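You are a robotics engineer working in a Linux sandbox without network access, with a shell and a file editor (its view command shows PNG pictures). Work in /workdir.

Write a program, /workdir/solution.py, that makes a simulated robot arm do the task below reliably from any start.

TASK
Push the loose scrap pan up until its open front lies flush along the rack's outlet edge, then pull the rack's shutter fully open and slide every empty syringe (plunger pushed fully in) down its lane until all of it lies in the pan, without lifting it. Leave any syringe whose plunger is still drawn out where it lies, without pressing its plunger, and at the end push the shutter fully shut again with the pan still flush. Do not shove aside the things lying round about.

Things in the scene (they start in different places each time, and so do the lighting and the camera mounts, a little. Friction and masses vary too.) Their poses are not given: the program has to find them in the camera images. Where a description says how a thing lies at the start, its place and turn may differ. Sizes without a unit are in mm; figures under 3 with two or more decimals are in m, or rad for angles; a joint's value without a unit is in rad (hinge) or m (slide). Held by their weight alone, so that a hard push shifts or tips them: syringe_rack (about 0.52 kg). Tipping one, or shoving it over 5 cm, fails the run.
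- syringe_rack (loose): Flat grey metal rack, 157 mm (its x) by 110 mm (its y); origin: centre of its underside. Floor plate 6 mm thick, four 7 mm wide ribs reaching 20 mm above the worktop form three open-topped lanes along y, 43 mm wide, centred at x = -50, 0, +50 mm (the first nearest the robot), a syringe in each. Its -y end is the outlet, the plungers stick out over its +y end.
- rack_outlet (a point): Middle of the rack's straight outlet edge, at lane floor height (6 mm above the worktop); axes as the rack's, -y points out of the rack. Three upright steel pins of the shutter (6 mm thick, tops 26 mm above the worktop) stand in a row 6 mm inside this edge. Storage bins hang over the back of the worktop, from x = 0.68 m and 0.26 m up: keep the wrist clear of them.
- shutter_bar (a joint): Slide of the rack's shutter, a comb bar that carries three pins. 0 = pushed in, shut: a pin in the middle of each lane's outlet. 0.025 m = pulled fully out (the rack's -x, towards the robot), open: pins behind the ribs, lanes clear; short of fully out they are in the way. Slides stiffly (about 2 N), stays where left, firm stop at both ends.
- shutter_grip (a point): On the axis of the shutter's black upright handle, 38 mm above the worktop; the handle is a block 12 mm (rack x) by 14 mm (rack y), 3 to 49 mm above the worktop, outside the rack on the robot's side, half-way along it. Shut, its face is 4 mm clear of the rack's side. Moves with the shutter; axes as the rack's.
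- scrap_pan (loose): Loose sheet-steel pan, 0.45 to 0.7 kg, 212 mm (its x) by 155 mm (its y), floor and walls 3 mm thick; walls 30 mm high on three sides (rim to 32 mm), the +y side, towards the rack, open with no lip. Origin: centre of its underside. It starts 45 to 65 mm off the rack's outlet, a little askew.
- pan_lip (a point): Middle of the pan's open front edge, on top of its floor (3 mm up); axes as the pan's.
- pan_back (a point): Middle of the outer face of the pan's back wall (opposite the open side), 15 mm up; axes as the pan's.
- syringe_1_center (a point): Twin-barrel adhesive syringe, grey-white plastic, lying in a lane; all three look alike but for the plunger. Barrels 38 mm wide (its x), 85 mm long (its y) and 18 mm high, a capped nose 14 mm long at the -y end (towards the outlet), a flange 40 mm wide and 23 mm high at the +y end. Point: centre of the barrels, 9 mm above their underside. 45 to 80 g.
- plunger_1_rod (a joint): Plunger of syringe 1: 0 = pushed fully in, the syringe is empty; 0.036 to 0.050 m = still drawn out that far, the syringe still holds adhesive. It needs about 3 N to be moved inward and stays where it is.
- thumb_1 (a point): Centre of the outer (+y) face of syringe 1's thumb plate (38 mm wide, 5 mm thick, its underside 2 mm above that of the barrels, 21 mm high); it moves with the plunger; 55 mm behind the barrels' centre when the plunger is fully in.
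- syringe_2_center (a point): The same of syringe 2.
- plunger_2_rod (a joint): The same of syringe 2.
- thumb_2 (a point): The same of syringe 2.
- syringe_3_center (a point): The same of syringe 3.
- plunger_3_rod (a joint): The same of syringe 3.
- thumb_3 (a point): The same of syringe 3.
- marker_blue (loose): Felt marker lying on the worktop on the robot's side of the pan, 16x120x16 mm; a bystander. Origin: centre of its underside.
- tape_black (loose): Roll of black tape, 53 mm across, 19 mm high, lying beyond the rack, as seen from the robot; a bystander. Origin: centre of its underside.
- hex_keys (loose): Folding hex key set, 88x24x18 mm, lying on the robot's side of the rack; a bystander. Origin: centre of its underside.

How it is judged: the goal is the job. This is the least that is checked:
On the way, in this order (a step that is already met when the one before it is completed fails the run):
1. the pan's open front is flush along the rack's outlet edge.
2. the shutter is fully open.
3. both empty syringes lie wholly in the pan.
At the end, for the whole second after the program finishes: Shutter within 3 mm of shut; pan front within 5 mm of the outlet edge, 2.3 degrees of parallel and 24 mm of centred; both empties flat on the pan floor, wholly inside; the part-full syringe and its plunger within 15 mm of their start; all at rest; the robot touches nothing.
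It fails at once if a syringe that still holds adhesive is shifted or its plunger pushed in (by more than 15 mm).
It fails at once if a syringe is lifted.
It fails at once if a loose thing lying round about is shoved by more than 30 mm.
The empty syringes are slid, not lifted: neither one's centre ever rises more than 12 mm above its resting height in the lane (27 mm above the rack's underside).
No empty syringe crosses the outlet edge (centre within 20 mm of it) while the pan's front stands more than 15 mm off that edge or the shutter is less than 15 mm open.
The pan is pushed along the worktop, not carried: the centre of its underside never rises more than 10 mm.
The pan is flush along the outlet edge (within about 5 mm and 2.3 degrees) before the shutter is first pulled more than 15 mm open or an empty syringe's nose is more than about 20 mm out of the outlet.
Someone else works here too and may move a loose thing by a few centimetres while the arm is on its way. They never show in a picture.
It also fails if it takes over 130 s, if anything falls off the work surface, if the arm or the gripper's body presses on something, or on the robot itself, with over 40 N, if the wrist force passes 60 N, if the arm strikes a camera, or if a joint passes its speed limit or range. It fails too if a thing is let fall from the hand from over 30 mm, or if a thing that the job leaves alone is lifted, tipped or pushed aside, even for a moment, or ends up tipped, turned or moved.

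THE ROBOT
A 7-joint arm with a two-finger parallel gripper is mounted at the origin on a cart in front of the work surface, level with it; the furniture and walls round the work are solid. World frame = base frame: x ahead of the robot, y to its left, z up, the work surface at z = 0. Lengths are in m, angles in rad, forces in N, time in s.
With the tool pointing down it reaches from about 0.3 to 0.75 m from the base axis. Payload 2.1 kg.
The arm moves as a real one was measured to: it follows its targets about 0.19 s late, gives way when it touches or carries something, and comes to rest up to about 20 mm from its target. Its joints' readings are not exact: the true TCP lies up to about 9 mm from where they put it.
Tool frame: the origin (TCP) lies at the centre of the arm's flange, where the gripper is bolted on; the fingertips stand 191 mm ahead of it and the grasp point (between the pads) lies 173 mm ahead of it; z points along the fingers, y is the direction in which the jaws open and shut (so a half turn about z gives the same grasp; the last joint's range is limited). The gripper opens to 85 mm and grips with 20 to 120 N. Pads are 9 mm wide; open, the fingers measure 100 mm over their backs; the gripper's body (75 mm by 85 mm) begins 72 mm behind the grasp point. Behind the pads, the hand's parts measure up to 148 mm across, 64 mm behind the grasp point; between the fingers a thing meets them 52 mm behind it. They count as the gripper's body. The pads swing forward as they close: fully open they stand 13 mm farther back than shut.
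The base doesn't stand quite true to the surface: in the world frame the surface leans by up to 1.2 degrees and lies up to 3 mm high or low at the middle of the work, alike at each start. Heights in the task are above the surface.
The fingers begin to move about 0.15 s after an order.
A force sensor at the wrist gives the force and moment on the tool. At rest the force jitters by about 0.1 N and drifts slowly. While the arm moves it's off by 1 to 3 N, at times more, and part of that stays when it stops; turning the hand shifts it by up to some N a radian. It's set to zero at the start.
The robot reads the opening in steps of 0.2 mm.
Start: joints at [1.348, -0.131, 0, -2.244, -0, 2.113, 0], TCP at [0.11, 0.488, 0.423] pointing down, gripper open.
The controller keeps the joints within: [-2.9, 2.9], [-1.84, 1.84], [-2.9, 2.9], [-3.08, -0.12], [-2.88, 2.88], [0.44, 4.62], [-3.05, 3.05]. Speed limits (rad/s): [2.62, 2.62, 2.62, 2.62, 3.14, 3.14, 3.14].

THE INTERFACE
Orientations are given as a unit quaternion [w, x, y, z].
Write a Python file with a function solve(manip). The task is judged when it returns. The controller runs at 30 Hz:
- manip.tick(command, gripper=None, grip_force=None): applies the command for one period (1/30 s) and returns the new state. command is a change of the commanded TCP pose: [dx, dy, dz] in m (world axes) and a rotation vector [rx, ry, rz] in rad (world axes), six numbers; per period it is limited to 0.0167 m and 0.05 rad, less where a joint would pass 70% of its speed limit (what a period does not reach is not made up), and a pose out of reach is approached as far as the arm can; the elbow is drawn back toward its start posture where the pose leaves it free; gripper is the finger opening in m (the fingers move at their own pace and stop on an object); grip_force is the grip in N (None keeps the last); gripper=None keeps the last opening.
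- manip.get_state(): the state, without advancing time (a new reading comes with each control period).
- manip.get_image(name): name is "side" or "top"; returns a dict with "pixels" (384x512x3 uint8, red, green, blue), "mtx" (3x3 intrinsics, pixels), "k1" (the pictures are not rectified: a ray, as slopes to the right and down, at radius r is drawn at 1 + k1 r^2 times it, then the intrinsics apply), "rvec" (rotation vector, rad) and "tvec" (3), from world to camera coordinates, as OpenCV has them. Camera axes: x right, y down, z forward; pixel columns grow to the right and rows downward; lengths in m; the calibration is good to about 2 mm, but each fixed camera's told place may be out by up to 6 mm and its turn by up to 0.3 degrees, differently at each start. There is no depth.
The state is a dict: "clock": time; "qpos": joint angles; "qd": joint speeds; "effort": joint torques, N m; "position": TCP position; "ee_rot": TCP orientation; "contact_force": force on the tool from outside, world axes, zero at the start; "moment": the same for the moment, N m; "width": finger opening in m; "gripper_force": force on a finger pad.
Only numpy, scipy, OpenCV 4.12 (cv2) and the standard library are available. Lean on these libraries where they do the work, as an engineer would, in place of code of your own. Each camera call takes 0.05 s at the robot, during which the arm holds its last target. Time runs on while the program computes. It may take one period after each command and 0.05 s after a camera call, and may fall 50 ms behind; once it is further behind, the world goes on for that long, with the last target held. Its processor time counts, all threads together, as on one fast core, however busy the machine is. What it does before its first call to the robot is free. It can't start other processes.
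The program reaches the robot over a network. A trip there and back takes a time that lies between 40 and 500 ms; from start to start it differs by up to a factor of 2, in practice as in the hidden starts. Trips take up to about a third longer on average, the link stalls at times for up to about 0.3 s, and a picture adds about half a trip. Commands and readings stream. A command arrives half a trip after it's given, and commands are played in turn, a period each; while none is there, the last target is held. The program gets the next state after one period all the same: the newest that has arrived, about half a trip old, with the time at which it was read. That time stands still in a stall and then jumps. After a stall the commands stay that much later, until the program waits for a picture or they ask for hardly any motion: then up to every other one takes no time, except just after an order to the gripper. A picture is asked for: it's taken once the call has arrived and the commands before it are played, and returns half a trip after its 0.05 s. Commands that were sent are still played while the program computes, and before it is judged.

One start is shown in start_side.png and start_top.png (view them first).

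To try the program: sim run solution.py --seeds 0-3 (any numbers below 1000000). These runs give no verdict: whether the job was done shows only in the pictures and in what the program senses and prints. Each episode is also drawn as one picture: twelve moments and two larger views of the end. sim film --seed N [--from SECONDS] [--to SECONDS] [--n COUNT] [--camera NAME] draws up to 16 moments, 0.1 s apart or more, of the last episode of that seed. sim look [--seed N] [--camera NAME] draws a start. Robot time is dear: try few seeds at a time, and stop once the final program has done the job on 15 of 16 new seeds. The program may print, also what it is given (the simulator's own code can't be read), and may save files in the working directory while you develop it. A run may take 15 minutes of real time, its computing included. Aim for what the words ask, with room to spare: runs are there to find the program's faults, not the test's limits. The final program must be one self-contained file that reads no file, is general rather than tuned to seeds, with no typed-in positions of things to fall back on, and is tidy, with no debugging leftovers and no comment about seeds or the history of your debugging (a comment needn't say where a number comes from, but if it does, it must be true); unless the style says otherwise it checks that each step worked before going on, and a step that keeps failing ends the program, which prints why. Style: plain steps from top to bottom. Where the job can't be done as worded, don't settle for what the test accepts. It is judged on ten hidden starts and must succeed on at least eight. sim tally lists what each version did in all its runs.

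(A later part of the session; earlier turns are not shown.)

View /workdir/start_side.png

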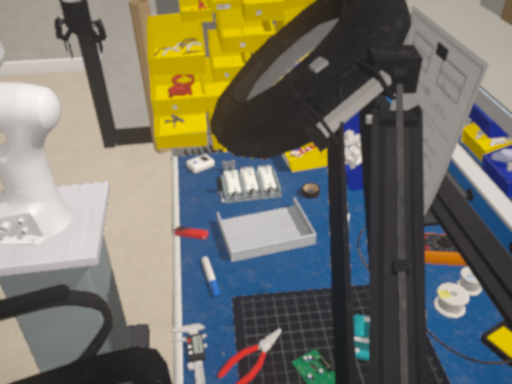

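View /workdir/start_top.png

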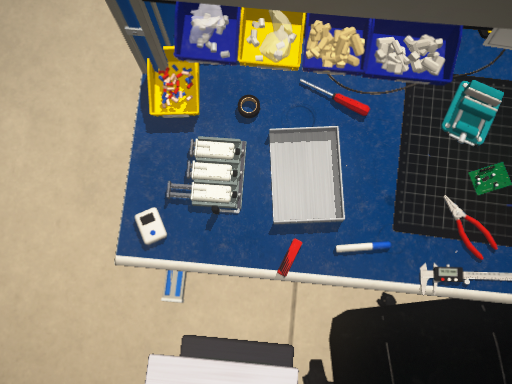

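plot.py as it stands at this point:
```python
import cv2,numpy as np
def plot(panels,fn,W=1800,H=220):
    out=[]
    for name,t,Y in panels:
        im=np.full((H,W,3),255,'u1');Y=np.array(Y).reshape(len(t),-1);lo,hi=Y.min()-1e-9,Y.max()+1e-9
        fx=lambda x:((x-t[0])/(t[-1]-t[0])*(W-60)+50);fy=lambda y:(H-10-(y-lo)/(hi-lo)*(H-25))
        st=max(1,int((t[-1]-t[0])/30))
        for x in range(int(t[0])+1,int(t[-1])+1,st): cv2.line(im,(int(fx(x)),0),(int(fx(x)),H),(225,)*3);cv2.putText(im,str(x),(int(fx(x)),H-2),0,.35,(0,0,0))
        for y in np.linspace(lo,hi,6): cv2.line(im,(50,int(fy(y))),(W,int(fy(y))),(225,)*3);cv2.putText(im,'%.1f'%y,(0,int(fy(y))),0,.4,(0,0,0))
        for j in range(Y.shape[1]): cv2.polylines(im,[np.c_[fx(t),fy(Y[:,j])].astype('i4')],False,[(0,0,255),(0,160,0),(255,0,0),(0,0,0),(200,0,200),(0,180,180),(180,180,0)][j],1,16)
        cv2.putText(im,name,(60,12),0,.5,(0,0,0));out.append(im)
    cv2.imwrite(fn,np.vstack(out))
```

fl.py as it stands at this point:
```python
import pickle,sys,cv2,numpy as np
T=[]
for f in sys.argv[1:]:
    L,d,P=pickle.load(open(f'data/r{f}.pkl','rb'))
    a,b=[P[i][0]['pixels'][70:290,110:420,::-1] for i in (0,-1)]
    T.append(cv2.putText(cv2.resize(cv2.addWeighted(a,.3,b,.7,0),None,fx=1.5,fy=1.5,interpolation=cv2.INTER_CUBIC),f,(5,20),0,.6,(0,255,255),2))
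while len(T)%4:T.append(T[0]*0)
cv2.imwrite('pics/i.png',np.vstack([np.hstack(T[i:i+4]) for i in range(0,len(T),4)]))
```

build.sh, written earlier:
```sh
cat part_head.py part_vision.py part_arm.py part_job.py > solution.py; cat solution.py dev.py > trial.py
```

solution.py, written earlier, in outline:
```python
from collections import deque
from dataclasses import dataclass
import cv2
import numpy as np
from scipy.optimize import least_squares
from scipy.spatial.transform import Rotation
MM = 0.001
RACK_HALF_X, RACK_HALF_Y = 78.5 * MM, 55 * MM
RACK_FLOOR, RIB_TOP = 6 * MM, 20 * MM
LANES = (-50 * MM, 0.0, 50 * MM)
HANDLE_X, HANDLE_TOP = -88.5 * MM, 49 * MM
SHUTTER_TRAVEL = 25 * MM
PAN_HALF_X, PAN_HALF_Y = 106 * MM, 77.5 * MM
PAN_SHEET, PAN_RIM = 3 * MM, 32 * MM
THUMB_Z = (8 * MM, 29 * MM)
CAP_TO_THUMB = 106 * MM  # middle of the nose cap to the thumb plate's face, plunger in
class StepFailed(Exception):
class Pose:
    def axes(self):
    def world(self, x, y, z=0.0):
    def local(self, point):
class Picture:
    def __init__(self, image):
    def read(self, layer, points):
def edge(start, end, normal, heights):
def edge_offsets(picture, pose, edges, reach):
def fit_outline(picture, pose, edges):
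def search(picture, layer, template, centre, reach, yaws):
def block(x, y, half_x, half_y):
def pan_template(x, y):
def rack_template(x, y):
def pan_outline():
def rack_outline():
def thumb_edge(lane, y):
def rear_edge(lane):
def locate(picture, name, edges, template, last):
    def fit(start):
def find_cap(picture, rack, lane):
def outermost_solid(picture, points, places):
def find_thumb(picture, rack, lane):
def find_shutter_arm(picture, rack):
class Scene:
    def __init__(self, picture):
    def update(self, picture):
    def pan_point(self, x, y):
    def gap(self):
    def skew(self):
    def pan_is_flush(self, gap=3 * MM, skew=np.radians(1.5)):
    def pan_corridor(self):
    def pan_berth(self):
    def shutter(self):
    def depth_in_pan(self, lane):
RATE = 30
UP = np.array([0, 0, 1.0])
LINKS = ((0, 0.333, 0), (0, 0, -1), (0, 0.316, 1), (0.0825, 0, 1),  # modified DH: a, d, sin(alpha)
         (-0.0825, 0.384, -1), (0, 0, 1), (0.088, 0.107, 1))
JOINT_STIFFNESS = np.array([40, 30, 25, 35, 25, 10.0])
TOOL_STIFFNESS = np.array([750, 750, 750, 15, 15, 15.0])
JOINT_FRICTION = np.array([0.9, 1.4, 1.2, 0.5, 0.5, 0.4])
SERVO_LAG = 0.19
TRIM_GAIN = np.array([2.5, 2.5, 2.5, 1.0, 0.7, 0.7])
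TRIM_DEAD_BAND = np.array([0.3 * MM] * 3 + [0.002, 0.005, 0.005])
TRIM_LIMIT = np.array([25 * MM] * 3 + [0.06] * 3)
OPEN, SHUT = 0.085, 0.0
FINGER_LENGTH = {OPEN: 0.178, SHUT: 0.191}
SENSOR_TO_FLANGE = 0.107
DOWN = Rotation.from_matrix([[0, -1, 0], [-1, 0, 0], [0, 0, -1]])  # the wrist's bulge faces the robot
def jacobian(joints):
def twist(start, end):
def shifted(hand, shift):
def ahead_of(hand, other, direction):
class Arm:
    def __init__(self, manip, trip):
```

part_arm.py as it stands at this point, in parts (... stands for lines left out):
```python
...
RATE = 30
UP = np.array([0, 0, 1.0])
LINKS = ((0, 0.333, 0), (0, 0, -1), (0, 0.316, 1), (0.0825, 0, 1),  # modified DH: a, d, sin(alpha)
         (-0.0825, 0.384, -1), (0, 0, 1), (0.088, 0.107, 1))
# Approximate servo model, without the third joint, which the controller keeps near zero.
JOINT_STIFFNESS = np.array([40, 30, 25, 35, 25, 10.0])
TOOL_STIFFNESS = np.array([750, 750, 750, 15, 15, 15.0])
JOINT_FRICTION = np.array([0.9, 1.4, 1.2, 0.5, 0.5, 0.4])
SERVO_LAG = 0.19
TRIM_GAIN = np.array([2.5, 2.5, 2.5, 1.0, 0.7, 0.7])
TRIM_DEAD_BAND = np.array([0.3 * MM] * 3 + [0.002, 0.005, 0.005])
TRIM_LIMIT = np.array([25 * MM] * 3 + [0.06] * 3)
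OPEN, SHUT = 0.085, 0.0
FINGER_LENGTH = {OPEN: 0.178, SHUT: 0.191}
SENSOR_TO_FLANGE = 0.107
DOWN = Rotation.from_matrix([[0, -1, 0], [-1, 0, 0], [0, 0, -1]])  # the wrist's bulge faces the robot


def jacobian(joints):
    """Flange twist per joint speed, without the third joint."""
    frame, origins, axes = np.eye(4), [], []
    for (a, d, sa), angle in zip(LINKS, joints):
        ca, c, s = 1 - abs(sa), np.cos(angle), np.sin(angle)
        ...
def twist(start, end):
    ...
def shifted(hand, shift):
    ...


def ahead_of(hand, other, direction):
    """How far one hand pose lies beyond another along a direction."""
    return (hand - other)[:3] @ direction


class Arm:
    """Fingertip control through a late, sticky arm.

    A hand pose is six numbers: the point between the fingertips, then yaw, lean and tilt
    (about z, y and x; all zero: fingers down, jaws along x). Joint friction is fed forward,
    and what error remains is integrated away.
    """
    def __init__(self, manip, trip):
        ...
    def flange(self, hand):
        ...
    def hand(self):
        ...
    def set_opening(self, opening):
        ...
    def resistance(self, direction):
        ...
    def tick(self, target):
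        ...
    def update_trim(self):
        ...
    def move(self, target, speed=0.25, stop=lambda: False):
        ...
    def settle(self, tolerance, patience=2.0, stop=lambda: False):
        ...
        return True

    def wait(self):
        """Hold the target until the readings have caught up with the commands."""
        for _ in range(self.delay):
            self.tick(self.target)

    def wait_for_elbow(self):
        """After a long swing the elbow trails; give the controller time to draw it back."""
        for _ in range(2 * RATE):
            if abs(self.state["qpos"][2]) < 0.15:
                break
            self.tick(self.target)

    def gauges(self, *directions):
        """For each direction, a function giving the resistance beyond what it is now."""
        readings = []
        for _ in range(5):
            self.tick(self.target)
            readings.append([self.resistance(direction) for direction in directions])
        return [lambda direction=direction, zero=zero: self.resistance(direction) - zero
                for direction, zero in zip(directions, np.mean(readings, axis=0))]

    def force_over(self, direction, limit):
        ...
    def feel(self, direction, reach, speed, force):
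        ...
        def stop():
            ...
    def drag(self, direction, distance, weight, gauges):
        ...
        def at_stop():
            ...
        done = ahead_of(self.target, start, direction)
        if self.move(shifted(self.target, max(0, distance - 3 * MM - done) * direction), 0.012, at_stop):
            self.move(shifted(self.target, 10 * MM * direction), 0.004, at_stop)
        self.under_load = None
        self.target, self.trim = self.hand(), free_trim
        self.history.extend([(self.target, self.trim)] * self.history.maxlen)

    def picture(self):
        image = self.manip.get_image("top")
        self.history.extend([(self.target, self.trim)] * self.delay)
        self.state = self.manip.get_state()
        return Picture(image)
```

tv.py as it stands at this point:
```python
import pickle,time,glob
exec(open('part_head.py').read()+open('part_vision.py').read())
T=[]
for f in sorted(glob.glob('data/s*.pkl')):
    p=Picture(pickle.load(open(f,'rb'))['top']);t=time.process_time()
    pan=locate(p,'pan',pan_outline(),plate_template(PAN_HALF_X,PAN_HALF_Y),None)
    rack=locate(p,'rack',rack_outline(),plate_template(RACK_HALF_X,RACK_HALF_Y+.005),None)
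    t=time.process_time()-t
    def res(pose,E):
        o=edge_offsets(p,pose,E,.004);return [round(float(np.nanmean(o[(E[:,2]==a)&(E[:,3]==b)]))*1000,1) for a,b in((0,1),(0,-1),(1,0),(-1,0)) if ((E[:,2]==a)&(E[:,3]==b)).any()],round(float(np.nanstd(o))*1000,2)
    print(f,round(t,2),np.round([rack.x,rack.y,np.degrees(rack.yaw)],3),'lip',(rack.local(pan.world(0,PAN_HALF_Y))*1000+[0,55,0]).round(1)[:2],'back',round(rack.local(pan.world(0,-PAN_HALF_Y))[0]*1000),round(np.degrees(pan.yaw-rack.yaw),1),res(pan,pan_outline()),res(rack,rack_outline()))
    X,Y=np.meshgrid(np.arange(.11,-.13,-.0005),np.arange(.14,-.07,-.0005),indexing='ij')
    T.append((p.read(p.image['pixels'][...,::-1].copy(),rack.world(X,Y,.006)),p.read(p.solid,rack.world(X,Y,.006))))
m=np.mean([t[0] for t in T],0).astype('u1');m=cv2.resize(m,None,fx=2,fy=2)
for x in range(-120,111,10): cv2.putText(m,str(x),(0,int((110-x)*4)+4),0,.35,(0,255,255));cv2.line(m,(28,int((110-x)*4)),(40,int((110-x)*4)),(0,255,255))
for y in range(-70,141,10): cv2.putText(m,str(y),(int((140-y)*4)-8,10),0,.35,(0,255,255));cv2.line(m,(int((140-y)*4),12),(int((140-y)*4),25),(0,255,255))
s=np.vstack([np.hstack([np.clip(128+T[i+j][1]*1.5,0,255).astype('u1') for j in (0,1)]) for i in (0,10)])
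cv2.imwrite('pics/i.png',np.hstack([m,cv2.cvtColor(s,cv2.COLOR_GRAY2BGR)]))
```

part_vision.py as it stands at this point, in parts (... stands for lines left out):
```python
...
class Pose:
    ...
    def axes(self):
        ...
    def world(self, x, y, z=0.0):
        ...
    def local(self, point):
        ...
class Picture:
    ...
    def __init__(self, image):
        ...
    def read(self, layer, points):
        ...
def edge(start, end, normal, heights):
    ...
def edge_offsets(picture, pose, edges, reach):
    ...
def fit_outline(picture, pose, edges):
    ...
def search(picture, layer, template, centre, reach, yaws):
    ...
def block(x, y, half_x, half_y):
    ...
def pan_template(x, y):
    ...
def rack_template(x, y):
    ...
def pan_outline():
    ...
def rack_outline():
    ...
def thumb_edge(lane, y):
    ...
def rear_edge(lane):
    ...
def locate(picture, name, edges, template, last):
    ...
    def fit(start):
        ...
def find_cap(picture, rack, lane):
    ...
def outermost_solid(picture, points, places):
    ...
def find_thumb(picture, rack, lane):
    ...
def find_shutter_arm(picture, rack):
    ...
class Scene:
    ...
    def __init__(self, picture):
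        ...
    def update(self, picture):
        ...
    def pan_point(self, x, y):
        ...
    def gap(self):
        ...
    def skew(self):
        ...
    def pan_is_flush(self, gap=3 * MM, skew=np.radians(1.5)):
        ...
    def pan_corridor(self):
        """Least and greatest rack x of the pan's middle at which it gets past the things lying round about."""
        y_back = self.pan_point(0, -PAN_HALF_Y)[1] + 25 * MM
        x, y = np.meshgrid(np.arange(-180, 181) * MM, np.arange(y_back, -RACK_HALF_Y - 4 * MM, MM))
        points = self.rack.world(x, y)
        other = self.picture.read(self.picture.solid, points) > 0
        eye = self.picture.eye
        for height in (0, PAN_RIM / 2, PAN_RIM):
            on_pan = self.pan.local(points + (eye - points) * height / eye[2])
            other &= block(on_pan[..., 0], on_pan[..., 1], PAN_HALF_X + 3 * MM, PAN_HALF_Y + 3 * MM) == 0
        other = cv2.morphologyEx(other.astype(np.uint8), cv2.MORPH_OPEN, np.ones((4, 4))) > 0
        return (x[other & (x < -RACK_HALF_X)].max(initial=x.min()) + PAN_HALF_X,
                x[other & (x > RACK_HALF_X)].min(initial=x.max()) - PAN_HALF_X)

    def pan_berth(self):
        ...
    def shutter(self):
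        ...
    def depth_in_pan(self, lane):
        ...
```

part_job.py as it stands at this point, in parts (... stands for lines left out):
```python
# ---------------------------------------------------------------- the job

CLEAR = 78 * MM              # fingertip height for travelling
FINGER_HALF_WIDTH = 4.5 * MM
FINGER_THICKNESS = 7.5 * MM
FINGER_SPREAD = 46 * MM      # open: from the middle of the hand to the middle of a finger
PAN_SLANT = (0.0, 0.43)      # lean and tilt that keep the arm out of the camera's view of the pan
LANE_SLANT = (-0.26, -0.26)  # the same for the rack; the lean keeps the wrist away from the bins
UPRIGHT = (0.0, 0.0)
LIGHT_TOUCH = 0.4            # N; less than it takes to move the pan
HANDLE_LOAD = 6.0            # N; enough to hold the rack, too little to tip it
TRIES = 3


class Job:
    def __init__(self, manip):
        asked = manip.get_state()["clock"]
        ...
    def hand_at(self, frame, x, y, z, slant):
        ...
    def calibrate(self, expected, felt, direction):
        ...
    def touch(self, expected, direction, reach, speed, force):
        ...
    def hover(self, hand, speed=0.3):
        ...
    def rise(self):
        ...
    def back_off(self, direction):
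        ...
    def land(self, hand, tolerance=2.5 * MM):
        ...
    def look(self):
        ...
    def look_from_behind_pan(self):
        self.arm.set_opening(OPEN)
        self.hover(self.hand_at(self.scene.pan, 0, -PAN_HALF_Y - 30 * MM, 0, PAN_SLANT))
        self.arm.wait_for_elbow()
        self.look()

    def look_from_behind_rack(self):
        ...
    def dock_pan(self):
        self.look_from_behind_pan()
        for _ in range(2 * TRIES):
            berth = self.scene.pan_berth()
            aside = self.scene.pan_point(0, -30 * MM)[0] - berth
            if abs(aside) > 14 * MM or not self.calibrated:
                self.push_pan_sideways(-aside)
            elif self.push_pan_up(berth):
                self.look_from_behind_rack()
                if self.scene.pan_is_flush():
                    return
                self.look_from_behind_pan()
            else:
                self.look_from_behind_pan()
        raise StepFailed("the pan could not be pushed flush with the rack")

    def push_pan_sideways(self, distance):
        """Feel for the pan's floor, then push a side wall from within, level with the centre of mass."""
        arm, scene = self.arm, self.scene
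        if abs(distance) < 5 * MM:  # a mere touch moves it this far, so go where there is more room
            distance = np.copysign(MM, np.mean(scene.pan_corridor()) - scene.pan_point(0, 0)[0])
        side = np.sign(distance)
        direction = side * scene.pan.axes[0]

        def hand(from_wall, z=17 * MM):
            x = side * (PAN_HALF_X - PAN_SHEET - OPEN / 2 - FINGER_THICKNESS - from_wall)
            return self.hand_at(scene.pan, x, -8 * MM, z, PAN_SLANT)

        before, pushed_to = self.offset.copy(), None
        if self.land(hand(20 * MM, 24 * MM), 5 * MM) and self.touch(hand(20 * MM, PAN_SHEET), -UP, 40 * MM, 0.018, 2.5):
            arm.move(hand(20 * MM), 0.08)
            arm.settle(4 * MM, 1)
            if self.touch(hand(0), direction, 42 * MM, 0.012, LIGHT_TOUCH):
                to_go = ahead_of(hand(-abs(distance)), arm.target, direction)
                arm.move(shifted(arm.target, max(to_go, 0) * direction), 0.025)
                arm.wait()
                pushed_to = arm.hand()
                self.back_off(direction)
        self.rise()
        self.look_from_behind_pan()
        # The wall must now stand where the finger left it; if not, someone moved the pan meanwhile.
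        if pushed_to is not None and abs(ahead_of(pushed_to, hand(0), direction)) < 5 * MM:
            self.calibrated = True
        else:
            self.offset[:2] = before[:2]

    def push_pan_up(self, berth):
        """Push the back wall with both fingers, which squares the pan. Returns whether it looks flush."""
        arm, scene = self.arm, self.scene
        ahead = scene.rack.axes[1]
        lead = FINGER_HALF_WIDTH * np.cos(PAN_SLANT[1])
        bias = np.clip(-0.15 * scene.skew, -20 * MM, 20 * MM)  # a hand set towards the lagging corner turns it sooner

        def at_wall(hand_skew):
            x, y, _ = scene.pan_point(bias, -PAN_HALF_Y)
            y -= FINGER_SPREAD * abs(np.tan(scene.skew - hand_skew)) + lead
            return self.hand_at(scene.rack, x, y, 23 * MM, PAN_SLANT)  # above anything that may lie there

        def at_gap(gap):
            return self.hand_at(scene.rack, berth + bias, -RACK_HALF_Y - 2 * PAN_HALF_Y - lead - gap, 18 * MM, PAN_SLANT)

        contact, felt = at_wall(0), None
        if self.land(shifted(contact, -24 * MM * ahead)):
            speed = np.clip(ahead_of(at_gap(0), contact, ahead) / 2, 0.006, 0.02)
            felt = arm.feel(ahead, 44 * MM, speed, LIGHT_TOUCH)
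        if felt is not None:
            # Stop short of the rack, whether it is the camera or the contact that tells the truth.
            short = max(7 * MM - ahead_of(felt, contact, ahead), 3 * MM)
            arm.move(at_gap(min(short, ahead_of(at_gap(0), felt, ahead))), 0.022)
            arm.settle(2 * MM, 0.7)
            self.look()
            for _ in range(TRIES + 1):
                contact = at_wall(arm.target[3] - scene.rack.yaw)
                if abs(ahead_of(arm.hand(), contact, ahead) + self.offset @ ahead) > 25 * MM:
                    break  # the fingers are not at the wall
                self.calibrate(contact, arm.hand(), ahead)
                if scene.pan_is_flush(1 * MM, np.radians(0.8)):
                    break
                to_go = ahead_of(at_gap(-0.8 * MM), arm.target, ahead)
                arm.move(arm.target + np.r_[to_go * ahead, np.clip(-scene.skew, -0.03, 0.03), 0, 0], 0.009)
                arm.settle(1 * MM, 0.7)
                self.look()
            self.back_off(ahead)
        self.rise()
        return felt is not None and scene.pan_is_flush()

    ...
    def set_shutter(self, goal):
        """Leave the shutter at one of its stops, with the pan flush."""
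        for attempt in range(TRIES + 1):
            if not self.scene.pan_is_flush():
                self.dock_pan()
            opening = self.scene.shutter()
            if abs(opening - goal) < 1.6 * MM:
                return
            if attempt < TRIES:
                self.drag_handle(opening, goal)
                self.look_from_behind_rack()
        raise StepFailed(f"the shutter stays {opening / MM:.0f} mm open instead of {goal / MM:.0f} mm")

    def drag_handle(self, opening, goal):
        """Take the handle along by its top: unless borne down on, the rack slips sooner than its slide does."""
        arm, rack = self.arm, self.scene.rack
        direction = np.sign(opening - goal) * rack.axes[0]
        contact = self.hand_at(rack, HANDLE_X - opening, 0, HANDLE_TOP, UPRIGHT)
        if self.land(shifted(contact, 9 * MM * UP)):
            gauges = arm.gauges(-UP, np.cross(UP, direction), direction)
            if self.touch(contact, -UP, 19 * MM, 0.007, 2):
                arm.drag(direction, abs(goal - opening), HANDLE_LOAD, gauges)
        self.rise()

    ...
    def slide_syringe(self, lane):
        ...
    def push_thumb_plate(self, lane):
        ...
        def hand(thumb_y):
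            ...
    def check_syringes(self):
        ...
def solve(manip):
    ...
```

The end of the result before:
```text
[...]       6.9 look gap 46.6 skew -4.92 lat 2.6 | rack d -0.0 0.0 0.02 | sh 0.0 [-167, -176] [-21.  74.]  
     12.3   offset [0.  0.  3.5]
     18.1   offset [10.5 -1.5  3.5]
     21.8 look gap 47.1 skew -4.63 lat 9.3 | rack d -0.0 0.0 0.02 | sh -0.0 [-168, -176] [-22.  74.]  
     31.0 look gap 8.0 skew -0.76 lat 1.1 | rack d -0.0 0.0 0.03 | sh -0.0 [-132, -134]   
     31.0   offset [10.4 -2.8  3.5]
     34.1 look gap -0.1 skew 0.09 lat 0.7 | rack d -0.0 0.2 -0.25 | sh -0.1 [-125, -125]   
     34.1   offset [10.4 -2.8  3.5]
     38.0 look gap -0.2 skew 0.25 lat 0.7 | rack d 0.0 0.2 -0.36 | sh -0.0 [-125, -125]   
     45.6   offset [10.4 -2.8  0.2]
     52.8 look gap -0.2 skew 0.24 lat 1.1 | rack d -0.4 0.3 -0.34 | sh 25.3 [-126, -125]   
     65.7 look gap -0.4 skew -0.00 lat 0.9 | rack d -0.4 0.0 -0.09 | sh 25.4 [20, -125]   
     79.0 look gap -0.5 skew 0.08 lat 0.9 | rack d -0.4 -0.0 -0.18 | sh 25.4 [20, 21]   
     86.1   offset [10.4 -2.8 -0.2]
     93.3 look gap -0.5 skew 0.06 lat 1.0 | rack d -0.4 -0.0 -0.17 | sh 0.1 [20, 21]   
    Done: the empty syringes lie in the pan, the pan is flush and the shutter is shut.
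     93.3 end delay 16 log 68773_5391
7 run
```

```bash
cd /workdir; cat > h.py <<'E'
import pickle,numpy as np,sys
from plot import plot
pan=[]
for f in sys.argv[1:]:
    L,d=pickle.load(open(f'data/r{f}.pkl','rb'))[:2]
    H=np.array([l[1] for l in L]);t=np.array([l[4]['clock'] for l in L]);M=np.array([l[4]['moment'] for l in L])/.298;F=np.array([l[4]['contact_force'] for l in L])
    on=np.flatnonzero((np.abs(H[:,4:]).max(1)<.04)&(H[:,2]<.056)&(t>20));Y=[]
    for seg in np.split(on,np.flatnonzero(np.diff(on)>30)+1):
        z=slice(seg[0]-10,seg[0]+3);Y.append(np.c_[-(M[seg,1]-M[z,1].mean()),M[seg,0]-M[z,0].mean(),F[seg,2]-F[z,2].mean(),(H[seg,0]-H[seg[0],0])*200])
    Y=np.vstack(Y);pan.append((f,np.arange(len(Y))/30,Y))
plot(pan,'pics/p.png',H=260)
E
python3 h.py 84021_5186 77481_5228 20278_5394 16911_5341 45655_5352; python3 fl.py 45655_5352 84021_5186 77481_5228 20278_5394 16911_5341 68773_5391
```

View /workdir/pics/p.png

View /workdir/pics/i.png

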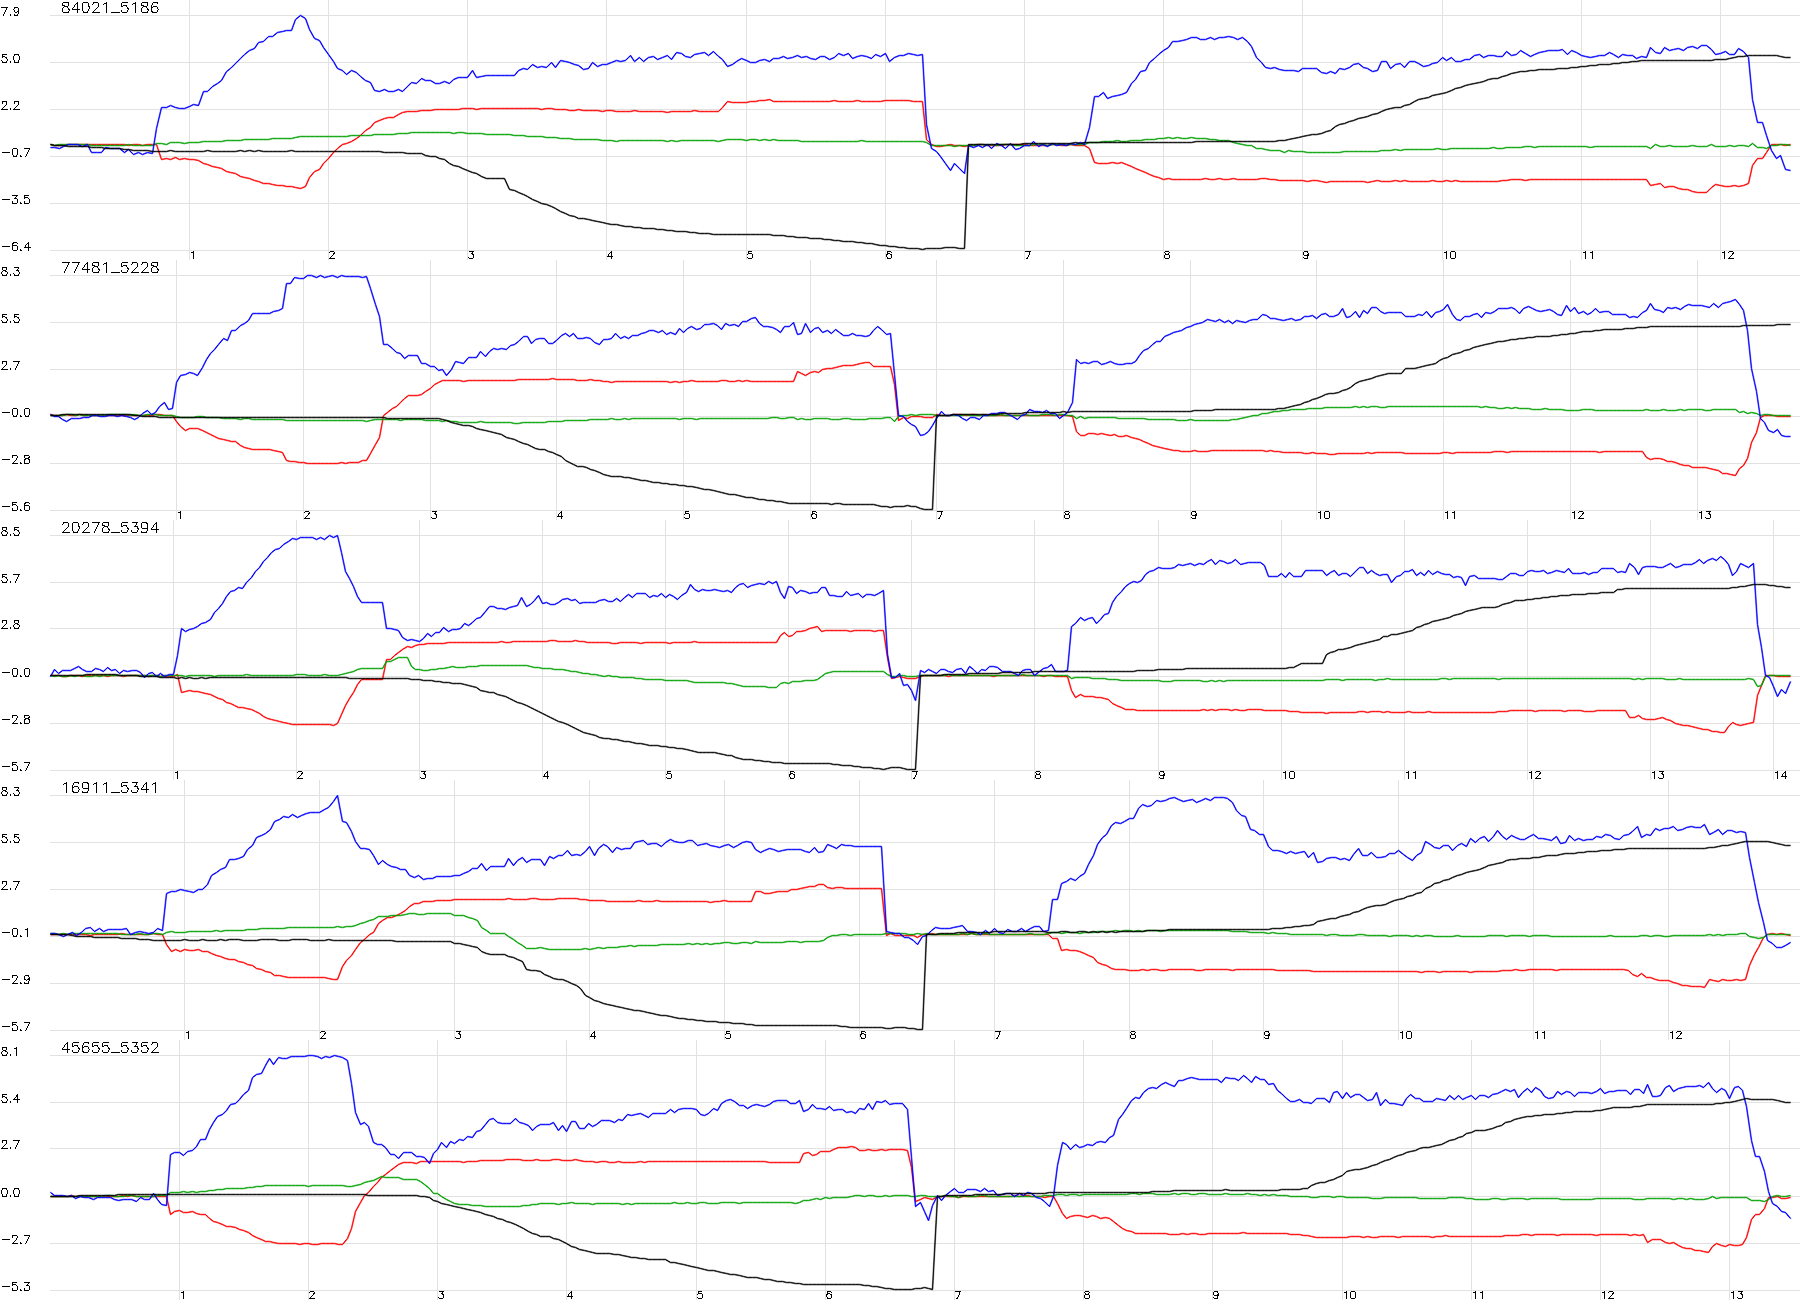

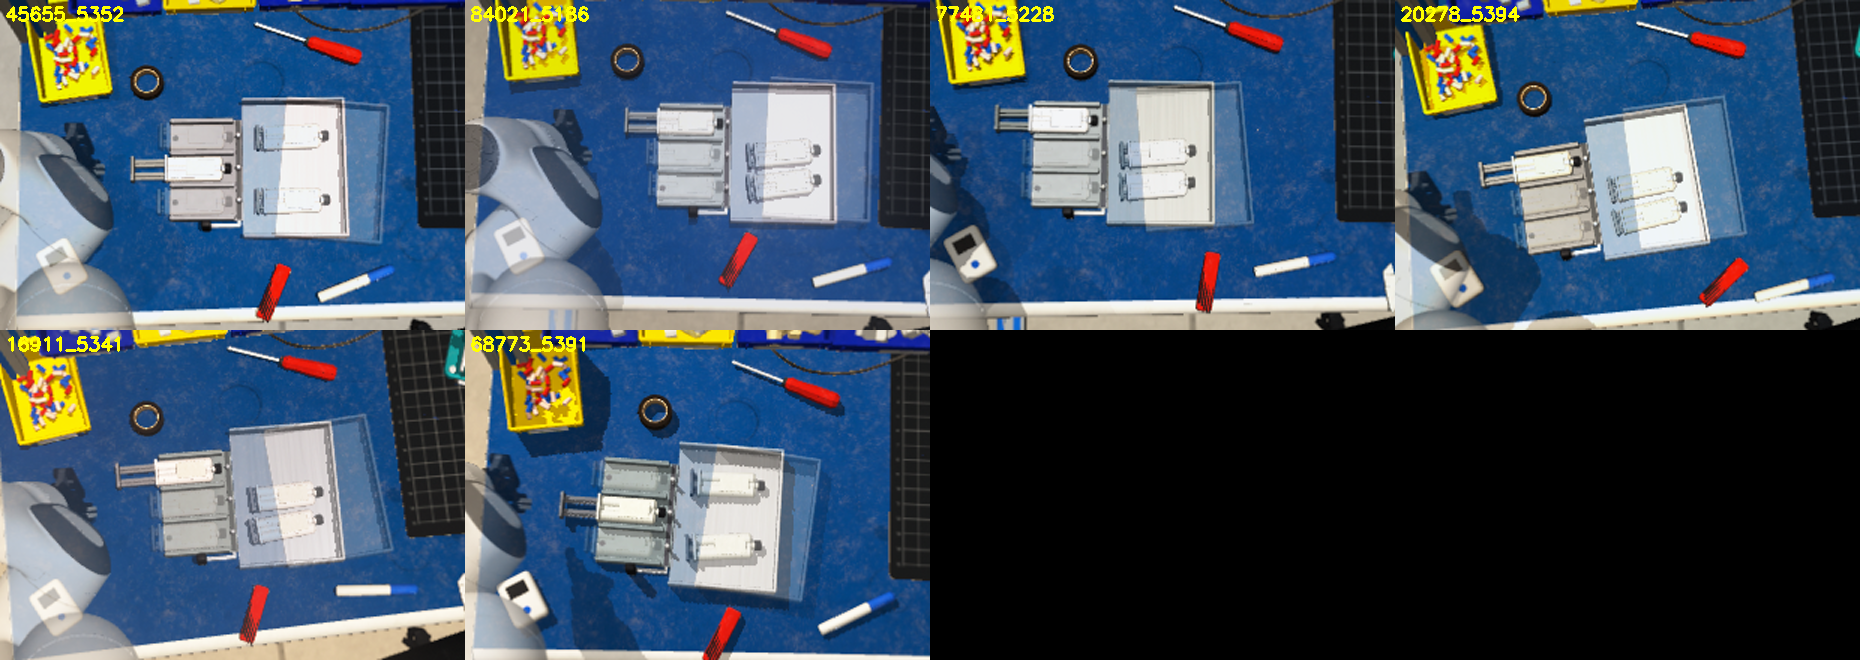

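```bash
cd /workdir; python3 - <<'E'
s=open('part_arm.py').read()
a=s.index('    def wait_for_elbow');b=s.index('    def gauges');s=s[:a]+s[b:]
a=s.index('    def drag(');b=s.index('    def picture')
s=s[:a]+'''    def drag(self, direction, distance, loads, gauges):
        """With the fingertips on a slide, bear down on it and take it along to its stop.

        The load changes from loads[0] to loads[1] on the way; sideways the hand gives way.
        The gauges read the resistance downward, sideways and ahead.
        """
        down_force, side_force, ahead_force = gauges
        sideways, start, free_trim, sliding = np.cross(UP, direction), self.hand(), self.trim, []

        def done():
            return ahead_of(self.hand(), start, direction)

        def force_error(error):
            load = np.interp(done(), [0, distance], loads)
            return ((error @ direction) * direction
                    + ((down_force() - load) * UP - side_force() * sideways) / TIP_STIFFNESS)

        def at_stop():
            if 0.2 * distance < done() < 0.85 * distance:
                sliding.append(ahead_force())
                return False
            stiffer = len(sliding) > 0 and done() > 0.85 * distance and ahead_force() > np.median(sliding) + 0.35
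            return stiffer or done() > distance + 4 * MM

        self.under_load = force_error
        self.wait()
        briskly = max(0, distance - 3 * MM - ahead_of(self.target, start, direction))
        if self.move(shifted(self.target, briskly * direction), 0.012, at_stop):
            self.move(shifted(self.target, 12 * MM * direction), 0.004, at_stop)
        self.under_load = None
        self.target, self.trim = self.hand(), free_trim
        self.history.extend([(self.target, self.trim)] * self.history.maxlen)

'''+s[b:]
s=s.replace("SERVO_LAG = 0.19\n","TIP_STIFFNESS = 800.0\nSERVO_LAG = 0.19\n")
s=s.replace('''class Arm:''','''def wrist_room(hand):
    """How much farther in x a hand pose may go before the wrist nears the bins."""
    wrist = hand[:3] + Rotation.from_euler("ZYX", hand[3:]).apply(0.35 * UP)
    return BINS_X - WRIST_CLEARANCE - wrist[0]


class Arm:''')
s=s.replace("SENSOR_TO_FLANGE = 0.107\n","SENSOR_TO_FLANGE = 0.107\nBINS_X, WRIST_CLEARANCE = 0.68, 0.075\n")
open('part_arm.py','w').write(s)

s=open('part_vision.py').read()
a=s.index('        y_back = self.pan_point');b=s.index('        points = self.rack.world(x, y)\n')
s=s[:a]+'''        y_back = self.pan_point(0, -PAN_HALF_Y)[1]
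        x, y = np.meshgrid(np.arange(-220, 221) * MM, np.arange(y_back - 80 * MM, -RACK_HALF_Y - 4 * MM, MM))
'''+s[b:]
s=s.replace('''        other = cv2.morphologyEx(other.astype(np.uint8), cv2.MORPH_OPEN, np.ones((4, 4))) > 0
''','''        other = cv2.morphologyEx(other.astype(np.uint8), cv2.MORPH_OPEN, np.ones((4, 4)))
        _, labels, stats, _ = cv2.connectedComponentsWithStats(other)
        other = (stats[labels, cv2.CC_STAT_AREA] < 5000) & (y > y_back)  # larger: the mat, or the arm overhead
''')
open('part_vision.py','w').write(s)

s=open('part_job.py').read()
s=s.replace('''        self.hover(self.hand_at(self.scene.pan, 0, -PAN_HALF_Y - 30 * MM, 0, PAN_SLANT))
        self.arm.wait_for_elbow()
''','''        hand = self.hand_at(self.scene.pan, -20 * MM, -PAN_HALF_Y - 30 * MM, 0, PAN_SLANT)
        self.hover(shifted(hand, [min(0, wrist_room(hand) - 15 * MM), 0, 0]))
''')
s=s.replace("abs(aside) > 14 * MM","abs(aside) > 16 * MM")
a=s.index('    def push_pan_sideways');b=s.index('    def push_pan_up')
s=s[:a]+'''    def push_pan_sideways(self, distance):
        """Feel for the pan's floor, then push its near wall (the far one is too close to the bins)."""
        arm, scene = self.arm, self.scene
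        if abs(distance) < 3 * MM:  # a mere touch moves it farther than this, so go where there is room
            distance = -MM if scene.pan_point(0, 0)[0] - scene.pan_corridor()[0] > 15 * MM else MM
        side = np.sign(distance)
        direction = side * scene.pan.axes[0]
        inside = -PAN_HALF_X + PAN_SHEET + FINGER_THICKNESS + OPEN / 2  # the near finger's back on the wall
        outside = -PAN_HALF_X + OPEN / 2                                # its pad on the wall's outer face

        def hand(x, z=PUSH_HEIGHT):
            return self.hand_at(scene.pan, x, PAN_MASS_Y, z, PAN_SLANT)

        wall = inside if side < 0 else outside
        before, pushed_to = self.offset.copy(), None
        ready = (self.land(hand(inside + 20 * MM), 5 * MM)
                 and self.touch(hand(inside + 20 * MM, PAN_SHEET), -UP, 40 * MM, 0.018, 2.5))
        if ready and side < 0:
            arm.move(hand(inside + 20 * MM), 0.08)
            arm.settle(4 * MM, 1)
        elif ready:
            self.rise()
            ready = self.land(hand(outside - 20 * MM), 3 * MM)
        if ready and self.touch(hand(wall), direction, 42 * MM, 0.012, LIGHT_TOUCH):
            to_go = ahead_of(hand(wall + distance), arm.target, direction)
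            arm.move(shifted(arm.target, max(to_go, 0) * direction), 0.025)
            arm.wait()
            pushed_to = arm.hand()
            self.back_off(direction)
        self.rise()
        self.look_from_behind_pan()
        # The wall must now stand where the finger left it; if not, someone moved the pan meanwhile.
        if pushed_to is not None and abs(ahead_of(pushed_to, hand(wall), direction)) < 5 * MM:
            self.calibrated = True
        else:
            self.offset[:2] = before[:2]

'''+s[b:]
s=s.replace('''        bias = np.clip(-0.15 * scene.skew, -20 * MM, 20 * MM)  # a hand set towards the lagging corner turns it sooner
''','''        # Set towards the corner that lags, the hand turns the pan sooner; but the bins come first.
        room = min(wrist_room(self.hand_at(scene.rack, x, scene.pan_point(0, -PAN_HALF_Y)[1] - 30 * MM, 0, PAN_SLANT))
                   for x in (berth, scene.pan_point(0, -PAN_HALF_Y)[0]))
        bias = np.clip(min(-0.15 * scene.skew, room), -30 * MM, 20 * MM)
''')
s=s.replace("y, 23 * MM, PAN_SLANT)  # above anything that may lie there","y, PUSH_HEIGHT, PAN_SLANT)")
s=s.replace("FINGER_HALF_WIDTH = 4.5","PUSH_HEIGHT = 23 * MM        # on the pan's walls, yet above anything that lies round about\nFINGER_HALF_WIDTH = 4.5")
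s=s.replace("HANDLE_LOAD = 6.0            # N; enough to hold the rack, too little to tip it","HANDLE_LOADS = (9.0, 6.5)    # N, shut and open: enough to hold the rack, too little to tip it")
s=s.replace("                arm.drag(direction, abs(goal - opening), HANDLE_LOAD, gauges)","                loads = np.interp([opening, goal], [0, SHUTTER_TRAVEL], HANDLE_LOADS)\n                arm.drag(direction, abs(goal - opening), loads, gauges)")
s=s.replace("< 1.6 * MM","< 2 * MM")
open('part_job.py','w').write(s)
s=open('part_head.py').read()
s=s.replace("THUMB_Z =","PAN_MASS_Y = -8 * MM  # the back wall draws the centre of mass this way\nTHUMB_Z =")
open('part_head.py','w').write(s)
E
sh build.sh; python3 - <<'E'
import pickle,glob
from solution import *
for f in glob.glob('data/r*.pkl'):
    P=pickle.load(open(f,'rb'))[2];s=Scene(Picture(P[0][0]));o=[]
    for im,t in P[:3]: s.update(Picture(im));o.append(np.round(np.array(s.pan_corridor())*1e3).tolist())
    print(f,o)
E
(sim run trial.py --seeds 9; sim run trial.py --seeds 6;  sim run trial.py --seeds 12-15) | grep -v -e dragged -e drawn
```

```text
data/r16911_5341.pkl [[-33.0, 75.0], [-114.0, 75.0], [-33.0, 75.0]]
data/r20278_5394.pkl [[-114.0, 90.0], [-114.0, 90.0], [-114.0, 90.0]]
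data/r84021_5186.pkl [[-9.0, 53.0], [-9.0, 53.0], [-9.0, 53.0]]
data/r77481_5228.pkl [[-35.0, 78.0], [-114.0, 78.0], [-114.0, 78.0]]
data/r31628_5488.pkl [[-45.0, 9.0], [-114.0, 9.0], [-114.0, 9.0]]
data/r68773_5391.pkl [[-114.0, 88.0], [-114.0, 88.0], [-114.0, 88.0]]
data/r55674_5265.pkl [[-59.0, 67.0], [-114.0, 67.0], [-114.0, 67.0]]
data/r46323_5292.pkl [[-114.0, 27.0], [-114.0, 27.0], [-114.0, 27.0]]
data/r57261_5121.pkl [[-28.0, 22.0], [-114.0, 22.0], [-114.0, 23.0]]
data/r45655_5352.pkl [[-52.0, 63.0], [-52.0, 63.0], [-52.0, 63.0]]
data/r47570_5429.pkl [[-114.0, 26.0], [-114.0, 26.0], [-114.0, 26.0]]
seed 9: ran (87.39 s, 1.39 s of it while the program computed)
  peaks (forces smoothed over 0.04 s; joint_speed as a share of its limit): {'wrist_N': 11.18, 'joint_speed': 0.65}
  printed:
      0.6 look gap 47.1 skew 5.69 lat -3.4 | rack d 0.0 0.0 0.00 | sh 0.0 [-177, -169] [-36.  56.] [0, 2] [0.565 0.019]
      4.8 look gap 47.0 skew 5.63 lat -3.5 | rack d -0.0 -0.0 0.01 | sh -0.0 [-177, -169] [-114.  104.]  
     10.0   offset [0.  0.  2.5]
     14.5   offset [-6.1 -1.   2.5]
     17.8 look gap 47.8 skew 5.85 lat -7.8 | rack d -0.0 0.0 0.02 | sh 0.0 [-178, -170] [-36.  56.]  
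     26.5 look gap 10.8 skew -1.33 lat 4.7 | rack d -0.0 -0.0 0.01 | sh -0.0 [-135, -139]   
     26.5   offset [-5.8 -5.3  2.5]
     29.6 look gap 0.1 skew 0.17 lat 2.6 | rack d -0.0 0.4 -0.67 | sh -0.2 [-125, -127]   
     29.6   offset [-5.8 -5.1  2.5]
     33.2 look gap 0.1 skew 0.09 lat 2.7 | rack d -0.0 0.4 -0.67 | sh -0.2 [-125, -127]   
     40.0   offset [-5.8 -5.1  0.6]
     46.8 look gap 0.2 skew 0.11 lat 2.7 | rack d -0.0 0.4 -0.67 | sh 24.9 [-125, -127]   
     60.5 look gap 0.2 skew 0.14 lat 2.7 | rack d -0.0 0.4 -0.69 | sh 24.9 [18, -127]   
     73.2 look gap 0.2 skew 0.16 lat 2.8 | rack d -0.1 0.4 -0.72 | sh 24.8 [18, 18]   
     79.8   offset [-5.8 -5.1  0.1]
     85.9 look gap 0.2 skew 0.14 lat 2.8 | rack d -0.1 0.4 -0.71 | sh -0.2 [18, 18]   
    Done: the empty syringes lie in the pan, the pan is flush and the shutter is shut.
     85.9 end delay 15 log 87547_5294
1 run
seed 6: ran (87.21 s, 1.55 s of it while the program computed)
  peaks (forces smoothed over 0.04 s; joint_speed as a share of its limit): {'wrist_N': 10.45, 'joint_speed': 0.64}
  printed:
      0.5 look gap 53.4 skew -2.56 lat 11.4 | rack d 0.0 0.0 0.00 | sh 0.0 [-174, -181] [-9. 53.] [0, 1] [ 0.566 -0.067]
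      5.0 look gap 53.0 skew -2.67 lat 11.5 | rack d -0.0 -0.0 0.01 | sh -0.0 [-174, -181] [-114.   53.]  
     10.1   offset [0.  0.  3.9]
     14.3   offset [-0.8  0.   3.9]
     17.6 look gap 53.6 skew -2.42 lat 5.8 | rack d -0.0 -0.0 0.01 | sh -0.0 [-174, -182] [-9. 53.]  
     25.5 look gap 6.1 skew -0.84 lat 2.2 | rack d 0.0 -0.1 0.04 | sh 0.1 [-128, -134]   
     25.5   offset [-0.8 -3.   3.9]
     28.2 look gap 1.1 skew -0.18 lat 1.6 | rack d 0.0 0.1 0.00 | sh 0.1 [-124, -129]   
     28.2   offset [-0.8 -1.6  3.9]
     29.6 look gap 1.2 skew -0.18 lat 1.5 | rack d -0.3 3.2 0.05 | sh 0.3 [-123, -129]   
     29.6   offset [-0.8 -1.9  3.9]
     31.3 look gap 0.8 skew -0.19 lat 1.3 | rack d -0.9 6.2 0.25 | sh 0.2 [-124, -129]   
     31.3   offset [-0.8 -2.2  3.9]
     34.9 look gap 0.8 skew -0.11 lat 1.5 | rack d -0.9 6.2 0.25 | sh 0.2 [-124, -129]   
     41.8   offset [-0.8 -2.2  1.4]
     48.4 look gap 0.9 skew -0.04 lat 1.7 | rack d -1.1 6.2 0.20 | sh 25.3 [-124, -129]   
     60.7 look gap 0.9 skew 0.04 lat 1.9 | rack d -1.1 6.3 0.12 | sh 25.2 [22, -129]   
     73.2 look gap 0.8 skew 0.06 lat 1.9 | rack d -1.2 6.2 0.09 | sh 25.2 [22, 22]   
     79.7   offset [-0.8 -2.2  1.1]
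     85.7 look gap 0.8 skew 0.04 lat 1.7 | rack d -0.9 6.3 0.08 | sh 0.0 [22, 22]   
    Done: the empty syringes lie in the pan, the pan is flush and the shutter is shut.
     85.7 end delay 12 log 84021_5186
1 run
seed 12: ran (90.27 s, 1.52 s of it while the program computed)
  peaks (forces smoothed over 0.04 s; joint_speed as a share of its limit): {'wrist_N': 10.59, 'joint_speed': 0.68}
  printed:
      0.6 look gap 60.6 skew -5.34 lat 5.8 | rack d 0.0 0.0 0.00 | sh 0.0 [-183, -193] [-114.   93.] [0, 2] [0.533 0.003]
      4.9 look gap 60.5 skew -5.42 lat 5.7 | rack d 0.0 -0.0 0.01 | sh -0.0 [-183, -193] [-114.   93.]  
     10.2   offset [0.  0.  2.5]
     16.9   offset [ 3.1 -0.4  2.5]
     20.1 look gap 60.8 skew -5.62 lat 9.3 | rack d -0.0 -0.0 0.00 | sh -0.0 [-183, -194] [-114.   93.]  
     29.1 look gap 8.0 skew -0.87 lat 1.6 | rack d -0.0 -0.0 0.00 | sh -0.0 [-134, -137]   
     29.1   offset [ 2.9 -7.4  2.5]
     32.3 look gap -0.2 skew -0.08 lat 2.0 | rack d 0.0 0.2 -0.35 | sh 0.0 [-128, -128]   
     32.3   offset [ 2.9 -7.3  2.5]
     36.0 look gap -0.4 skew 0.08 lat 1.9 | rack d 0.0 0.3 -0.44 | sh 0.1 [-128, -128]   
     43.5   offset [ 2.9 -7.3  0.2]
     50.4 look gap -0.4 skew 0.04 lat 2.0 | rack d -0.0 0.3 -0.41 | sh 25.0 [-128, -128]   
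     63.0 look gap -0.3 skew 0.16 lat 2.1 | rack d -0.0 0.3 -0.53 | sh 24.9 [19, -128]   
     75.9 look gap -0.2 skew 0.02 lat 2.0 | rack d 0.0 0.5 -0.39 | sh 25.0 [19, 20]   
     82.7   offset [ 2.9 -7.3  0.1]
     88.8 look gap -0.2 skew 0.05 lat 2.0 | rack d 0.0 0.4 -0.41 | sh 0.1 [19, 20]   
    Done: the empty syringes lie in the pan, the pan is flush and the shutter is shut.
     88.8 end delay 14 log 75125_5310
seed 13: ran (86.96 s, 1.63 s of it while the program computed)
  peaks (forces smoothed over 0.04 s; joint_speed as a share of its limit): {'wrist_N': 10.58, 'joint_speed': 0.59}
  printed:
      0.5 look gap 47.2 skew -6.75 lat 3.4 | rack d 0.0 0.0 0.00 | sh 0.0 [-169, -171] [-29.  53.] [0, 1] [0.576 0.008]
      4.7 look gap 46.9 skew -6.77 lat 3.4 | rack d -0.0 0.0 0.01 | sh -0.1 [-169, -171] [-114.   53.]  
      9.9   offset [0. 0. 3.]
     16.2   offset [-1.6  0.2  3. ]
     19.8 look gap 48.3 skew -7.16 lat 12.5 | rack d -0.0 -0.0 0.00 | sh -0.1 [-170, -172] [-29.  53.]  
     28.6 look gap 5.2 skew -0.66 lat -0.0 | rack d 0.0 -0.1 0.00 | sh 0.0 [-133, -129]   
     28.6   offset [-1.7 -6.4  3. ]
     31.4 look gap 0.8 skew -0.07 lat 0.6 | rack d 0.0 -0.0 -0.07 | sh 0.0 [-129, -126]   
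     31.4   offset [-1.7 -5.8  3. ]
     34.9 look gap 0.8 skew -0.18 lat 0.7 | rack d 0.1 0.1 -0.03 | sh 0.1 [-129, -125]   
     41.8   offset [-1.7 -5.8  0.8]
     48.5 look gap 0.8 skew -0.11 lat 1.0 | rack d -0.3 0.0 -0.07 | sh 26.1 [-129, -125]   
     61.1 look gap 0.7 skew -0.18 lat 0.8 | rack d -0.2 -0.1 0.00 | sh 26.2 [19, -125]   
     73.4 look gap 0.7 skew -0.19 lat 0.8 | rack d -0.2 -0.0 0.00 | sh 26.2 [19, 21]   
     79.4   offset [-1.7 -5.8  0.5]
     85.5 look gap 0.7 skew -0.24 lat 0.8 | rack d -0.2 -0.0 0.03 | sh 0.7 [20, 21]   
    Done: the empty syringes lie in the pan, the pan is flush and the shutter is shut.
     85.5 end delay 13 log 44474_5199
seed 14: ran (86.44 s, 1.62 s of it while the program computed)
  peaks (forces smoothed over 0.04 s; joint_speed as a share of its limit): {'wrist_N': 10.74, 'joint_speed': 0.63}
  printed:
      0.6 look gap 54.1 skew 3.00 lat -0.8 | rack d 0.0 0.0 0.00 | sh 0.0 [-182, -180] [-21.  60.] [0, 1] [0.559 0.051]
      4.8 look gap 54.2 skew 3.09 lat -1.0 | rack d -0.0 -0.0 -0.03 | sh -0.1 [-182, -123] [-21. 104.]  
     10.2   offset [0.  0.  2.3]
     14.3   offset [2.1 0.3 2.3]
     17.4 look gap 54.6 skew 3.43 lat -5.9 | rack d -0.0 -0.0 -0.02 | sh -0.0 [-183, -181] [-21. 104.]  
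     26.0 look gap 7.9 skew -0.69 lat -1.5 | rack d -0.0 -0.0 -0.01 | sh -0.0 [-132, -134]   
     26.0   offset [  3.  -11.5   2.3]
     29.1 look gap 0.1 skew 0.12 lat -2.7 | rack d -0.1 0.1 -0.23 | sh -0.1 [-125, -126]   
     29.1   offset [  3.  -11.1   2.3]
     32.9 look gap 0.1 skew 0.06 lat -2.5 | rack d -0.1 0.1 -0.22 | sh -0.1 [-125, -126]   
     39.9   offset [  3.  -11.1   0.3]
     46.7 look gap 0.1 skew 0.11 lat -2.2 | rack d -0.4 0.1 -0.25 | sh 24.9 [-125, -126]   
     59.8 look gap 0.2 skew 0.18 lat -2.1 | rack d -0.4 0.2 -0.32 | sh 24.8 [21, -126]   
     72.3 look gap 0.2 skew 0.19 lat -2.1 | rack d -0.4 0.2 -0.34 | sh 24.8 [21, 19]   
     78.6   offset [  3.  -11.1  -0.1]
     84.9 look gap 0.2 skew 0.22 lat -2.3 | rack d -0.2 0.3 -0.37 | sh -0.1 [21, 19]   
    Done: the empty syringes lie in the pan, the pan is flush and the shutter is shut.
     84.9 end delay 14 log 57930_5421
seed 15: ran (88.67 s, 1.63 s of it while the program computed)
  peaks (forces smoothed over 0.04 s; joint_speed as a share of its limit): {'wrist_N': 11.71, 'joint_speed': 0.57}
  printed:
      0.7 look gap 62.2 skew -2.11 lat 5.0 | rack d 0.0 0.0 0.00 | sh 0.0 [-188, -189] [-114.   81.] [0, 1] [0.569 0.07 ]
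      4.9 look gap 62.2 skew -2.07 lat 4.9 | rack d -0.0 0.0 -0.02 | sh -0.1 [-188, -189] [-114.   81.]  
     10.5   offset [0.  0.  2.5]
     14.8   offset [ 3.9 -0.3  2.5]
     18.2 look gap 62.2 skew -1.95 lat -1.7 | rack d -0.0 0.0 -0.02 | sh -0.1 [-188, -189] [-114.   81.]  
     27.3 look gap 8.0 skew -0.63 lat 0.5 | rack d 0.0 -0.1 -0.00 | sh 0.1 [-135, -136]   
     27.3   offset [ 3.5 -7.3  2.5]
     30.4 look gap 0.9 skew -0.22 lat 0.5 | rack d 0.1 -0.0 -0.08 | sh 0.1 [-129, 37]   
     30.4   offset [ 3.6 -6.8  2.5]
     34.2 look gap 0.8 skew -0.31 lat 0.6 | rack d 0.2 0.0 -0.09 | sh 0.3 [-129, -128]   
     41.1   offset [ 3.6 -6.8  0.2]
     48.0 look gap 0.8 skew -0.34 lat 0.6 | rack d 0.1 0.0 -0.05 | sh 25.2 [-128, -128]   
     61.1 look gap 0.6 skew -0.54 lat 0.4 | rack d 0.1 -0.1 0.15 | sh 25.3 [19, -129]   
     73.9 look gap 0.6 skew -0.56 lat 0.4 | rack d 0.1 -0.2 0.16 | sh 25.3 [19, 18]   
     80.7   offset [ 3.6 -6.8 -0.3]
     87.1 look gap 0.5 skew -0.53 lat 0.3 | rack d 0.2 -0.2 0.13 | sh 0.3 [19, 18]   
    Done: the empty syringes lie in the pan, the pan is flush and the shutter is shut.
     87.1 end delay 16 log 84345_5255
4 run
```

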